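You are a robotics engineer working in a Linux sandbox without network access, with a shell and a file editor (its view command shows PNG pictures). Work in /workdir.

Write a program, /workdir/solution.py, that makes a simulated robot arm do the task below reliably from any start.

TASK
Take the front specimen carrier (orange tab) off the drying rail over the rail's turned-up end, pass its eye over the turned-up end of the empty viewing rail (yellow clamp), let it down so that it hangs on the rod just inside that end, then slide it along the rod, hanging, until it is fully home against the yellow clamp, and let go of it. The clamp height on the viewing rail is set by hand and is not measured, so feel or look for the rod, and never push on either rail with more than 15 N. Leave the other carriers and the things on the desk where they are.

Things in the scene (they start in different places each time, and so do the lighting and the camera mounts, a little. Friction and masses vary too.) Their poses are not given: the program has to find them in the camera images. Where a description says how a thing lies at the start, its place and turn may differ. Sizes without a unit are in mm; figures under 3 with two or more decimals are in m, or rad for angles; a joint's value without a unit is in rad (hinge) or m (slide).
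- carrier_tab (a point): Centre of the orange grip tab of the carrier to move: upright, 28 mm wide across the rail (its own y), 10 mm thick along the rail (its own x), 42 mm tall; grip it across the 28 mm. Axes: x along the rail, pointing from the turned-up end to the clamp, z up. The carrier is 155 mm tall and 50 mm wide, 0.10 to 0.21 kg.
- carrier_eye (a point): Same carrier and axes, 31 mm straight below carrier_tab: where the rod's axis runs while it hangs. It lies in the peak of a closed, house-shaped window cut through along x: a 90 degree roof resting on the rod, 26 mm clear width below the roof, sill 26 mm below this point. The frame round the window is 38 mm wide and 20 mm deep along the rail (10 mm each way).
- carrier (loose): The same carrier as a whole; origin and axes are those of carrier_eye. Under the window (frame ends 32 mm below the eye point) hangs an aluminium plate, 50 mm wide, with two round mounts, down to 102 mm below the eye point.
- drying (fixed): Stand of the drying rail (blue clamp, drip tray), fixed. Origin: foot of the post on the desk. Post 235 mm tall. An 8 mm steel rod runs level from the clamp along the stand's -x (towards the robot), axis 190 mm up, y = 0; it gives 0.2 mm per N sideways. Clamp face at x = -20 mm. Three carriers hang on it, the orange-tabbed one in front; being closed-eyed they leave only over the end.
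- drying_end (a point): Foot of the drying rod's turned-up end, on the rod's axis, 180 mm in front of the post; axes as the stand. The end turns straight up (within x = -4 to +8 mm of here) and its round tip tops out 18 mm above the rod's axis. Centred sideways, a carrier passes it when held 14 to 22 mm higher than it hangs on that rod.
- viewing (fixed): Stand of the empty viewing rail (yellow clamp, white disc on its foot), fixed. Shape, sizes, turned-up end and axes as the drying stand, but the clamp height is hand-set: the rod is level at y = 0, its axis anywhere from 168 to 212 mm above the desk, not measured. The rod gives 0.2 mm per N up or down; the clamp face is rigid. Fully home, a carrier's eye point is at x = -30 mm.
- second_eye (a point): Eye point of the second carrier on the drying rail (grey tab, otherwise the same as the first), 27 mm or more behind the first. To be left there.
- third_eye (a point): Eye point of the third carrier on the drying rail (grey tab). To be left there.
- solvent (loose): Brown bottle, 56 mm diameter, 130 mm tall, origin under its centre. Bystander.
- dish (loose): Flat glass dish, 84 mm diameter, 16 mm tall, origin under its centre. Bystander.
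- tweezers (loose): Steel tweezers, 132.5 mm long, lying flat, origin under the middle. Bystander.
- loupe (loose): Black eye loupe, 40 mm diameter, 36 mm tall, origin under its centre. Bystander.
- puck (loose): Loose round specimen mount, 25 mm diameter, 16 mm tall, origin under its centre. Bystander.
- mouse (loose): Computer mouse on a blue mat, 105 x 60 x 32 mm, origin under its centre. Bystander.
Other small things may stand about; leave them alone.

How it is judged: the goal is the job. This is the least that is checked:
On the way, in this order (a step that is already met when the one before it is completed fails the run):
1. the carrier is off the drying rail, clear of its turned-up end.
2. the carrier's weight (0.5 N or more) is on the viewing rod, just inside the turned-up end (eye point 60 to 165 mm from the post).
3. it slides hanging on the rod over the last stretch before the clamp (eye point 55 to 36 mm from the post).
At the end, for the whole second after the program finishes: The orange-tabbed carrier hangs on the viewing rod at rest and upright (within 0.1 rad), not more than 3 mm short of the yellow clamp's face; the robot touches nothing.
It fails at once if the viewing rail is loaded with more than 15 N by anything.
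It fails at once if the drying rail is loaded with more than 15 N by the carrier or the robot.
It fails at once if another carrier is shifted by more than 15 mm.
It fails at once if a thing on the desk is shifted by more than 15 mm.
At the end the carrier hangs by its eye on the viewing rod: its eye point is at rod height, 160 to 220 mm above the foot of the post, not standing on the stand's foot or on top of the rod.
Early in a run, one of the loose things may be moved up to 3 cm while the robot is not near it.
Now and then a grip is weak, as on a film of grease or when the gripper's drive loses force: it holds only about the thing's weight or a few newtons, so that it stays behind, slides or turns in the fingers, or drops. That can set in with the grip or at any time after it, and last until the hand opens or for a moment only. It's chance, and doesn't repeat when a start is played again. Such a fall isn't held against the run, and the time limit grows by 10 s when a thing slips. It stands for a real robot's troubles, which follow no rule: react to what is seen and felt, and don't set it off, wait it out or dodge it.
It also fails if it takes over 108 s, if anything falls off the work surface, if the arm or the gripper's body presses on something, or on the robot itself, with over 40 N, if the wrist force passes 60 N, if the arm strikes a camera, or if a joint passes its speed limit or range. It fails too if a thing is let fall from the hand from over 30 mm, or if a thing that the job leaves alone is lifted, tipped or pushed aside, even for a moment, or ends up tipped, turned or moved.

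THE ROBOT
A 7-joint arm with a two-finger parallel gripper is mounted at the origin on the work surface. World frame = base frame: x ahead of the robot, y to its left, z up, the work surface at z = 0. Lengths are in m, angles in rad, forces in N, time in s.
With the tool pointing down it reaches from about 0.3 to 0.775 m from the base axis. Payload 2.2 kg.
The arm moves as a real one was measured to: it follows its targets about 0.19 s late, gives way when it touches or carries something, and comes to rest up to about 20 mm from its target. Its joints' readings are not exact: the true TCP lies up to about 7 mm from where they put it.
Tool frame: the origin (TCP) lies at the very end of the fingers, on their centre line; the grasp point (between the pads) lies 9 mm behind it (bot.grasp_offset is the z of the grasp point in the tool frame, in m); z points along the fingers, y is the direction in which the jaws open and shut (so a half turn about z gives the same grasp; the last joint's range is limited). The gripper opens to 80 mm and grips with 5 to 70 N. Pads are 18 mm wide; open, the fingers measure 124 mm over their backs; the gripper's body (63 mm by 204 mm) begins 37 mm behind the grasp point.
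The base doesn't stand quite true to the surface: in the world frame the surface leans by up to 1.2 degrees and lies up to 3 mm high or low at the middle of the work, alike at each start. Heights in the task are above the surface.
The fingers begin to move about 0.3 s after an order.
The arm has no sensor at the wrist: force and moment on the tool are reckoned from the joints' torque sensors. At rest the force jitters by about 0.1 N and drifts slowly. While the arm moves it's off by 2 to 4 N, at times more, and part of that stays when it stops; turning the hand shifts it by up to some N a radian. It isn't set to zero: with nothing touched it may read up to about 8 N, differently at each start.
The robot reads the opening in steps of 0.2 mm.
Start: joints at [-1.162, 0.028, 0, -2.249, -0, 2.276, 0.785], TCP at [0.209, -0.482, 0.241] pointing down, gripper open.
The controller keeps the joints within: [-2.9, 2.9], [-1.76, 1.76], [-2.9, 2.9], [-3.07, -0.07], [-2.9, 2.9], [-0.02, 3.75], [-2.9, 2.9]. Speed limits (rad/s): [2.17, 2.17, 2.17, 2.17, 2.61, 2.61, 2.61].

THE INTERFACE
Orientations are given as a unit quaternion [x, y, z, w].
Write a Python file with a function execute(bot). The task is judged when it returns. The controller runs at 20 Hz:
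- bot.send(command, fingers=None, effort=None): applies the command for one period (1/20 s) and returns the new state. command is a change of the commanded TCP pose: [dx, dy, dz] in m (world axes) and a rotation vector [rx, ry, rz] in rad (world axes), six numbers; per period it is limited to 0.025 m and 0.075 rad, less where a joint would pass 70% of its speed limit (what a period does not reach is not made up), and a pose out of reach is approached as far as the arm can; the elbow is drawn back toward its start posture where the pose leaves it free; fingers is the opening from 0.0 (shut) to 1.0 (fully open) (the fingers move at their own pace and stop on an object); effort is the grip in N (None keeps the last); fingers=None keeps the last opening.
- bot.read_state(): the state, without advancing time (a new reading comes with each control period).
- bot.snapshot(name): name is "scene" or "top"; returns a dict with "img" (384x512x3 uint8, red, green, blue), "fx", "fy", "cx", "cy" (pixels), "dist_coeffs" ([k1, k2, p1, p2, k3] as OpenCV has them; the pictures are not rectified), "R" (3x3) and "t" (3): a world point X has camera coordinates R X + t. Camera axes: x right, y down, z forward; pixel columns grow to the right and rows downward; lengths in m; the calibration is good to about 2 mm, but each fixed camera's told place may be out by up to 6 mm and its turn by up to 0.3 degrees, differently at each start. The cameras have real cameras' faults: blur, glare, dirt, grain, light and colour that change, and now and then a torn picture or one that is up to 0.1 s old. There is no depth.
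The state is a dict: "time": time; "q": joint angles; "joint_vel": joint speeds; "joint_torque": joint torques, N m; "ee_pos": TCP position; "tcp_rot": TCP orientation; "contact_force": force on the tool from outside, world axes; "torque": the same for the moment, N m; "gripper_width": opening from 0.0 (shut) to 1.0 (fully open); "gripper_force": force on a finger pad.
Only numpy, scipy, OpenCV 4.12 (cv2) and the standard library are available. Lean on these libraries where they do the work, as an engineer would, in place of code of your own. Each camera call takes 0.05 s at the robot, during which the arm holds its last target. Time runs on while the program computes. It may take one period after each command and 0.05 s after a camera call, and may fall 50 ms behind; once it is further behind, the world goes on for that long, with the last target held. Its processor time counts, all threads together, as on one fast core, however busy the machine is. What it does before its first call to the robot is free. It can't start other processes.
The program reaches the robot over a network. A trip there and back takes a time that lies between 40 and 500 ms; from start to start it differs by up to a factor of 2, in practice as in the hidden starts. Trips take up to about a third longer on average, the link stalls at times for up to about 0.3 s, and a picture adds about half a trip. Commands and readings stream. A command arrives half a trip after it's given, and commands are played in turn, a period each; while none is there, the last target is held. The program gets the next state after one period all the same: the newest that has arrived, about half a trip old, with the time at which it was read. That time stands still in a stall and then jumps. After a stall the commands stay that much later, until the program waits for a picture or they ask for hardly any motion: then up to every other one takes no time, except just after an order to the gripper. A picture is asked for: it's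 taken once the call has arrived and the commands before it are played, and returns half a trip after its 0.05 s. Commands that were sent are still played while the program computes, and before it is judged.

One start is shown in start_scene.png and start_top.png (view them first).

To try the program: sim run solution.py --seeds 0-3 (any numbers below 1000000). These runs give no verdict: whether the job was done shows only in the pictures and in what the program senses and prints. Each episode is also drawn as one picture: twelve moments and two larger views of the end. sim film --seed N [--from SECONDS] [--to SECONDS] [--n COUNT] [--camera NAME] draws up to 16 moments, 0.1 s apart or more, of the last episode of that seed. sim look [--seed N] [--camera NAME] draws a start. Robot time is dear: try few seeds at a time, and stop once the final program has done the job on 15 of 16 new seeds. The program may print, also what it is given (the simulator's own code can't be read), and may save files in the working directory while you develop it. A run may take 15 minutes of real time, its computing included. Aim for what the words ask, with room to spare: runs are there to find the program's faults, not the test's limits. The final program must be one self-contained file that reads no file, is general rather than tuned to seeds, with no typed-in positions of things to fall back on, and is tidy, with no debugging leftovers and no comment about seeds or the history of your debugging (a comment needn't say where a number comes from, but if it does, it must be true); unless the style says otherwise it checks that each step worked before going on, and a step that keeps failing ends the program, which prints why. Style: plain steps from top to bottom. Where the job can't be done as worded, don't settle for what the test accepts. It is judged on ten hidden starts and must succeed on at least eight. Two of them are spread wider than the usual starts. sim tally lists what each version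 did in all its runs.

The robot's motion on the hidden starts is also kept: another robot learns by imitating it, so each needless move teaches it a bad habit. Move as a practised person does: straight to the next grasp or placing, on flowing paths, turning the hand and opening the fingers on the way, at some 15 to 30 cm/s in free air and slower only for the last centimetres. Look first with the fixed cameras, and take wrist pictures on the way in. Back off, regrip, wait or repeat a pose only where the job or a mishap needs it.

View /workdir/start_scene.png

View /workdir/start_top.png

```bash
cd /workdir; ls -la; sim --help; sim run --help; sim look --help; sim film --help; nproc; python3 -c "import matplotlib; print(1)"
```

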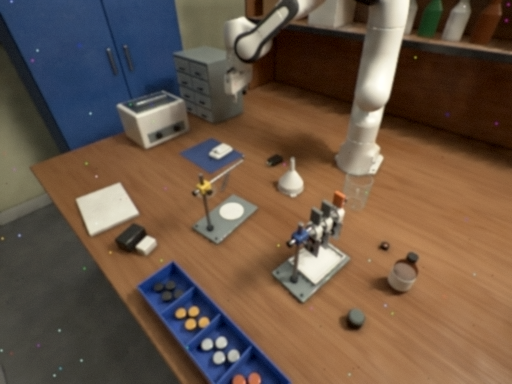

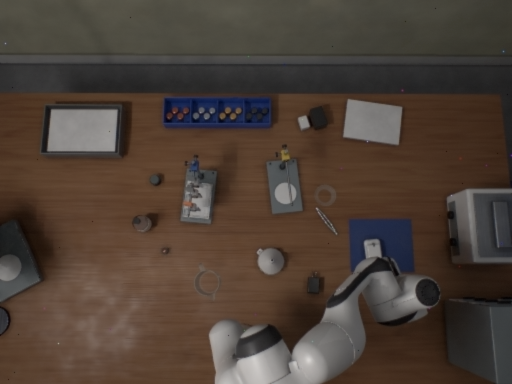

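```text
total 468
drwxr-xr-x  3 agent agent   4096 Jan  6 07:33 .
drwxr-xr-x 23 root  root    4096 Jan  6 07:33 ..
drwxr-xr-x  2 agent agent   4096 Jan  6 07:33 pics
-rw-r--r--  1 agent agent 275942 Jan  1  1970 start_scene.png
-rw-r--r--  1 agent agent 185885 Jan  1  1970 start_top.png
usage: sim [-h] {run,look,film,tally} ...

positional arguments:
  {run,look,film,tally}

options:
  -h, --help            show this help message and exit
usage: sim run [-h] [--seeds SEEDS] [--film] program

positional arguments:
  program

options:
  -h, --help     show this help message and exit
  --seeds SEEDS
  --film
usage: sim look [-h] [--seed SEED] [--camera CAMERA]

options:
  -h, --help       show this help message and exit
  --seed SEED
  --camera CAMERA
usage: sim film [-h] [--seed SEED] [--from START] [--to STOP] [--n N]
                [--camera CAMERA]

options:
  -h, --help       show this help message and exit
  --seed SEED
  --from START
  --to STOP
  --n N
  --camera CAMERA
4
Traceback (most recent call last):
  File "<string>", line 1, in <module>
    import matplotlib; print(1)
    ^^^^^^^^^^^^^^^^^
ModuleNotFoundError: No module named 'matplotlib'
```

```bash
cd /workdir; python3 -c "
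import cv2,numpy as np
a=cv2.imread('start_scene.png');b=cv2.imread('start_top.png');print(a.shape)
cv2.imwrite('z1.png',cv2.resize(a[140:320,170:380],None,fx=6,fy=6,interpolation=cv2.INTER_CUBIC))
cv2.imwrite('z2.png',cv2.resize(b[130:240,160:330],None,fx=8,fy=8,interpolation=cv2.INTER_CUBIC))
"; sim look --seed 1; sim look --seed 2 --camera top; ls pics; sim tally
```

View /workdir/z1.png

View /workdir/z2.png

```text
(384, 512, 3)
picture: /workdir/pics/look_1.png
picture: /workdir/pics/look_2.png
look_1.png
look_2.png
no runs yet
```

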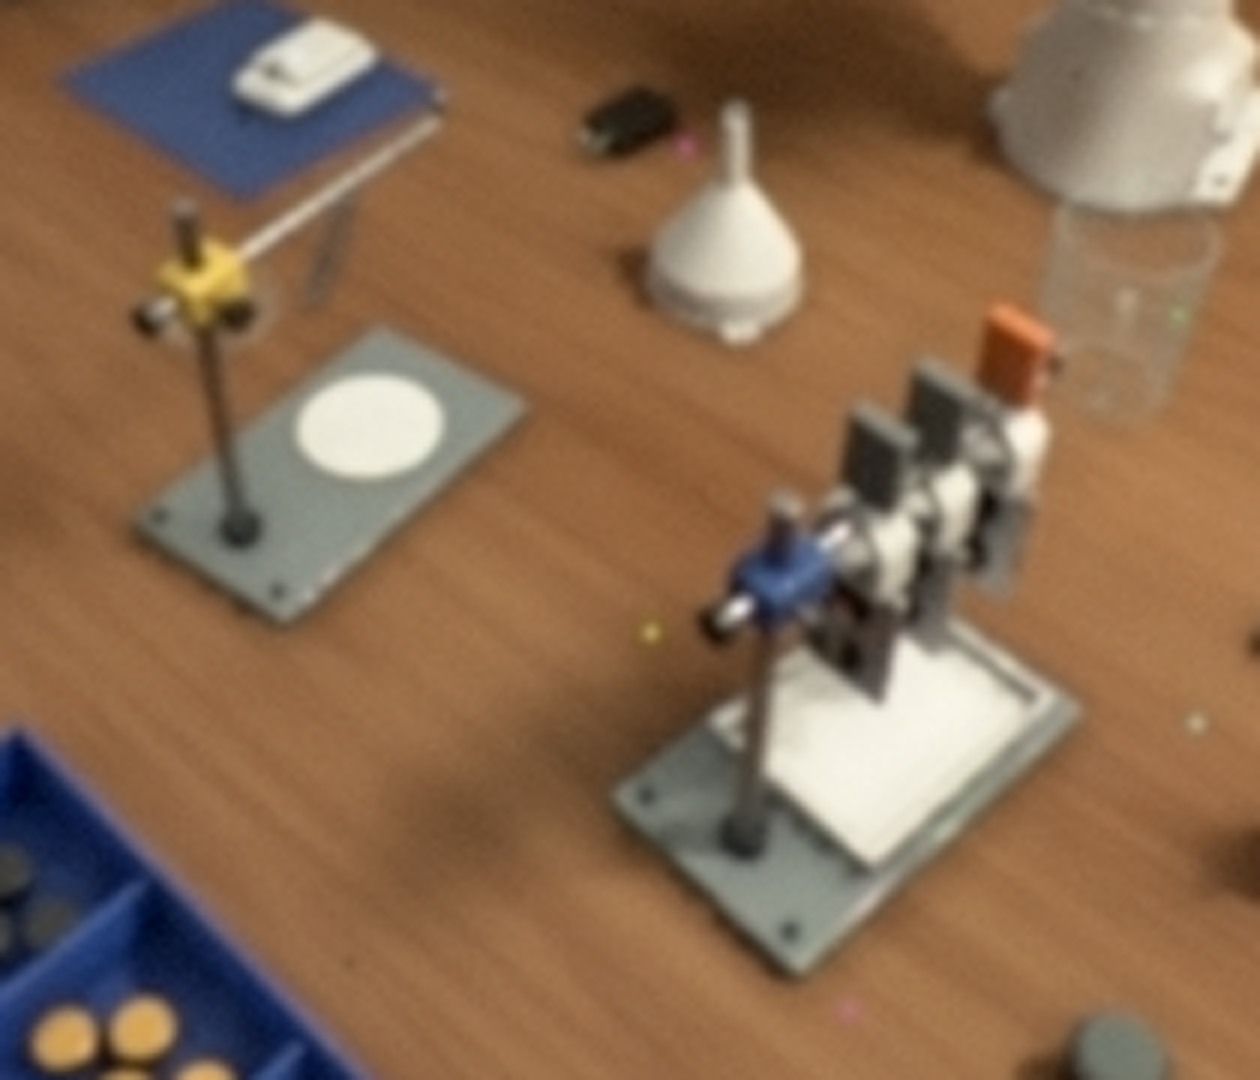

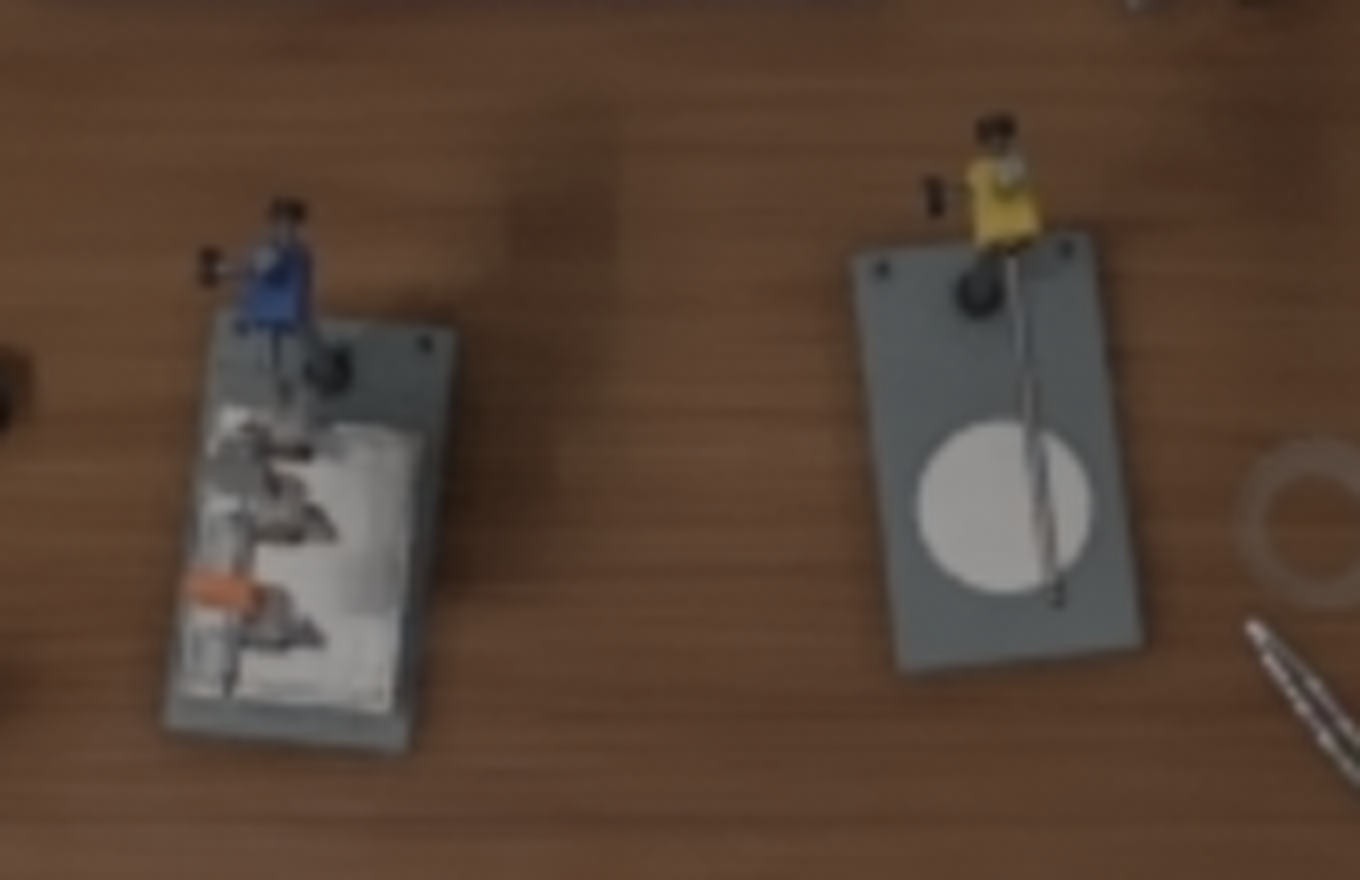

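View /workdir/pics/look_1.png

View /workdir/pics/look_2.png

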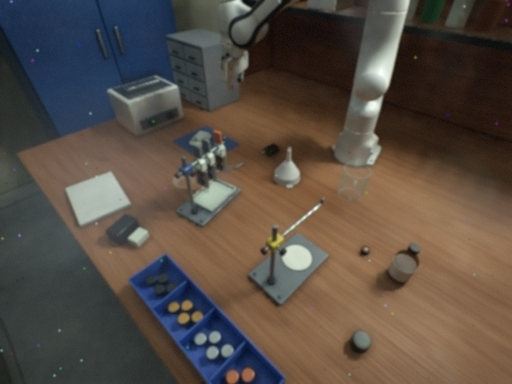

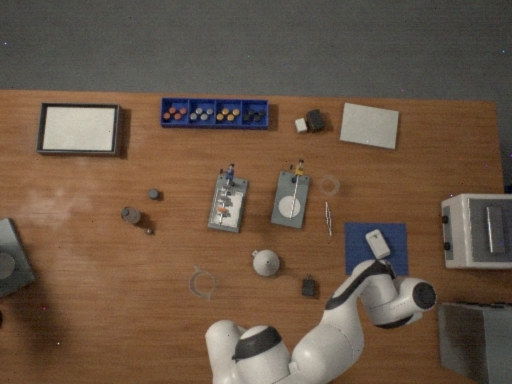

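```bash
cd /workdir; mkdir -p dev data; cat > dev/cap.py <<'E'
import pickle, os, numpy as np
def execute(bot):
    n=len([f for f in os.listdir('/workdir/data') if f.startswith('cap')])
    out={'scene':[], 'top':[]}
    for i in range(3):
        for c in out:
            out[c].append(bot.snapshot(c))
    s=bot.read_state()
    print(n, s['time'], s['contact_force'])
    out['state']=s
    pickle.dump(out,open('/workdir/data/cap%02d.pkl'%n,'wb'))
E
time sim run dev/cap.py --seeds 0-11; ls data pics
```

```text
seed 0: ran (2.54 s)
  peaks (forces smoothed over 0.04 s; joint_speed as a share of its limit): {'wrist_N': 0.06, 'joint_speed': 0.0}
  printed:
    0 1.1917 [ 2.00041394  1.31267847 -2.69052524]
seed 1: ran (2.64 s)
  peaks (forces smoothed over 0.04 s; joint_speed as a share of its limit): {'wrist_N': 0.06, 'joint_speed': 0.0}
  printed:
    0 1.2833 [-0.46535219 -2.79224586 -0.74033979]
seed 2: ran (3.02 s)
  peaks (forces smoothed over 0.04 s; joint_speed as a share of its limit): {'wrist_N': 0.06, 'joint_speed': 0.0}
  printed:
    0 1.6417 [-0.01988511 -0.32069771 -2.64597368]
seed 3: ran (2.97 s)
  peaks (forces smoothed over 0.04 s; joint_speed as a share of its limit): {'wrist_N': 0.06, 'joint_speed': 0.0}
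  printed:
    0 1.5917 [1.00840372 0.71505669 1.96684919]
seed 4: ran (2.81 s)
  peaks (forces smoothed over 0.04 s; joint_speed as a share of its limit): {'wrist_N': 0.06, 'joint_speed': 0.0}
  printed:
    1 1.4417 [-3.81422698 -1.20643058 -0.70610003]
seed 5: ran (2.76 s)
  peaks (forces smoothed over 0.04 s; joint_speed as a share of its limit): {'wrist_N': 0.06, 'joint_speed': 0.0}
  printed:
    1 1.3917 [-0.60008308 -1.97347791 -0.78587222]
seed 6: ran (3.06 s)
  peaks (forces smoothed over 0.04 s; joint_speed as a share of its limit): {'wrist_N': 0.06, 'joint_speed': 0.0}
  printed:
    1 1.6833 [0.06887925 2.96884342 0.52868971]
seed 7: ran (2.7 s)
  peaks (forces smoothed over 0.04 s; joint_speed as a share of its limit): {'wrist_N': 0.06, 'joint_speed': 0.0}
  printed:
    1 1.3417 [ 0.69115151 -1.23478882  0.07741112]
seed 8: ran (3.19 s)
  peaks (forces smoothed over 0.04 s; joint_speed as a share of its limit): {'wrist_N': 0.06, 'joint_speed': 0.0}
  printed:
    2 1.8083 [-0.04576839 -1.04087624  2.08562897]
seed 9: ran (2.53 s)
  peaks (forces smoothed over 0.04 s; joint_speed as a share of its limit): {'wrist_N': 0.06, 'joint_speed': 0.0}
  printed:
    2 1.175 [-1.07561588 -0.69105405  0.13668878]
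seed 10: ran (2.54 s)
  peaks (forces smoothed over 0.04 s; joint_speed as a share of its limit): {'wrist_N': 0.06, 'joint_speed': 0.0}
  printed:
    2 1.1917 [1.64728592 3.83759267 2.20175431]
seed 11: ran (2.73 s)
  peaks (forces smoothed over 0.04 s; joint_speed as a share of its limit): {'wrist_N': 0.06, 'joint_speed': 0.0}
  printed:
    2 1.3667 [-1.70604645  1.30359938 -1.94750557]
12 run
data:
cap00.pkl
cap01.pkl
cap02.pkl

pics:
look_1.png
look_2.png

real	0m19.924s
user	0m0.024s
sys	0m0.018s
```

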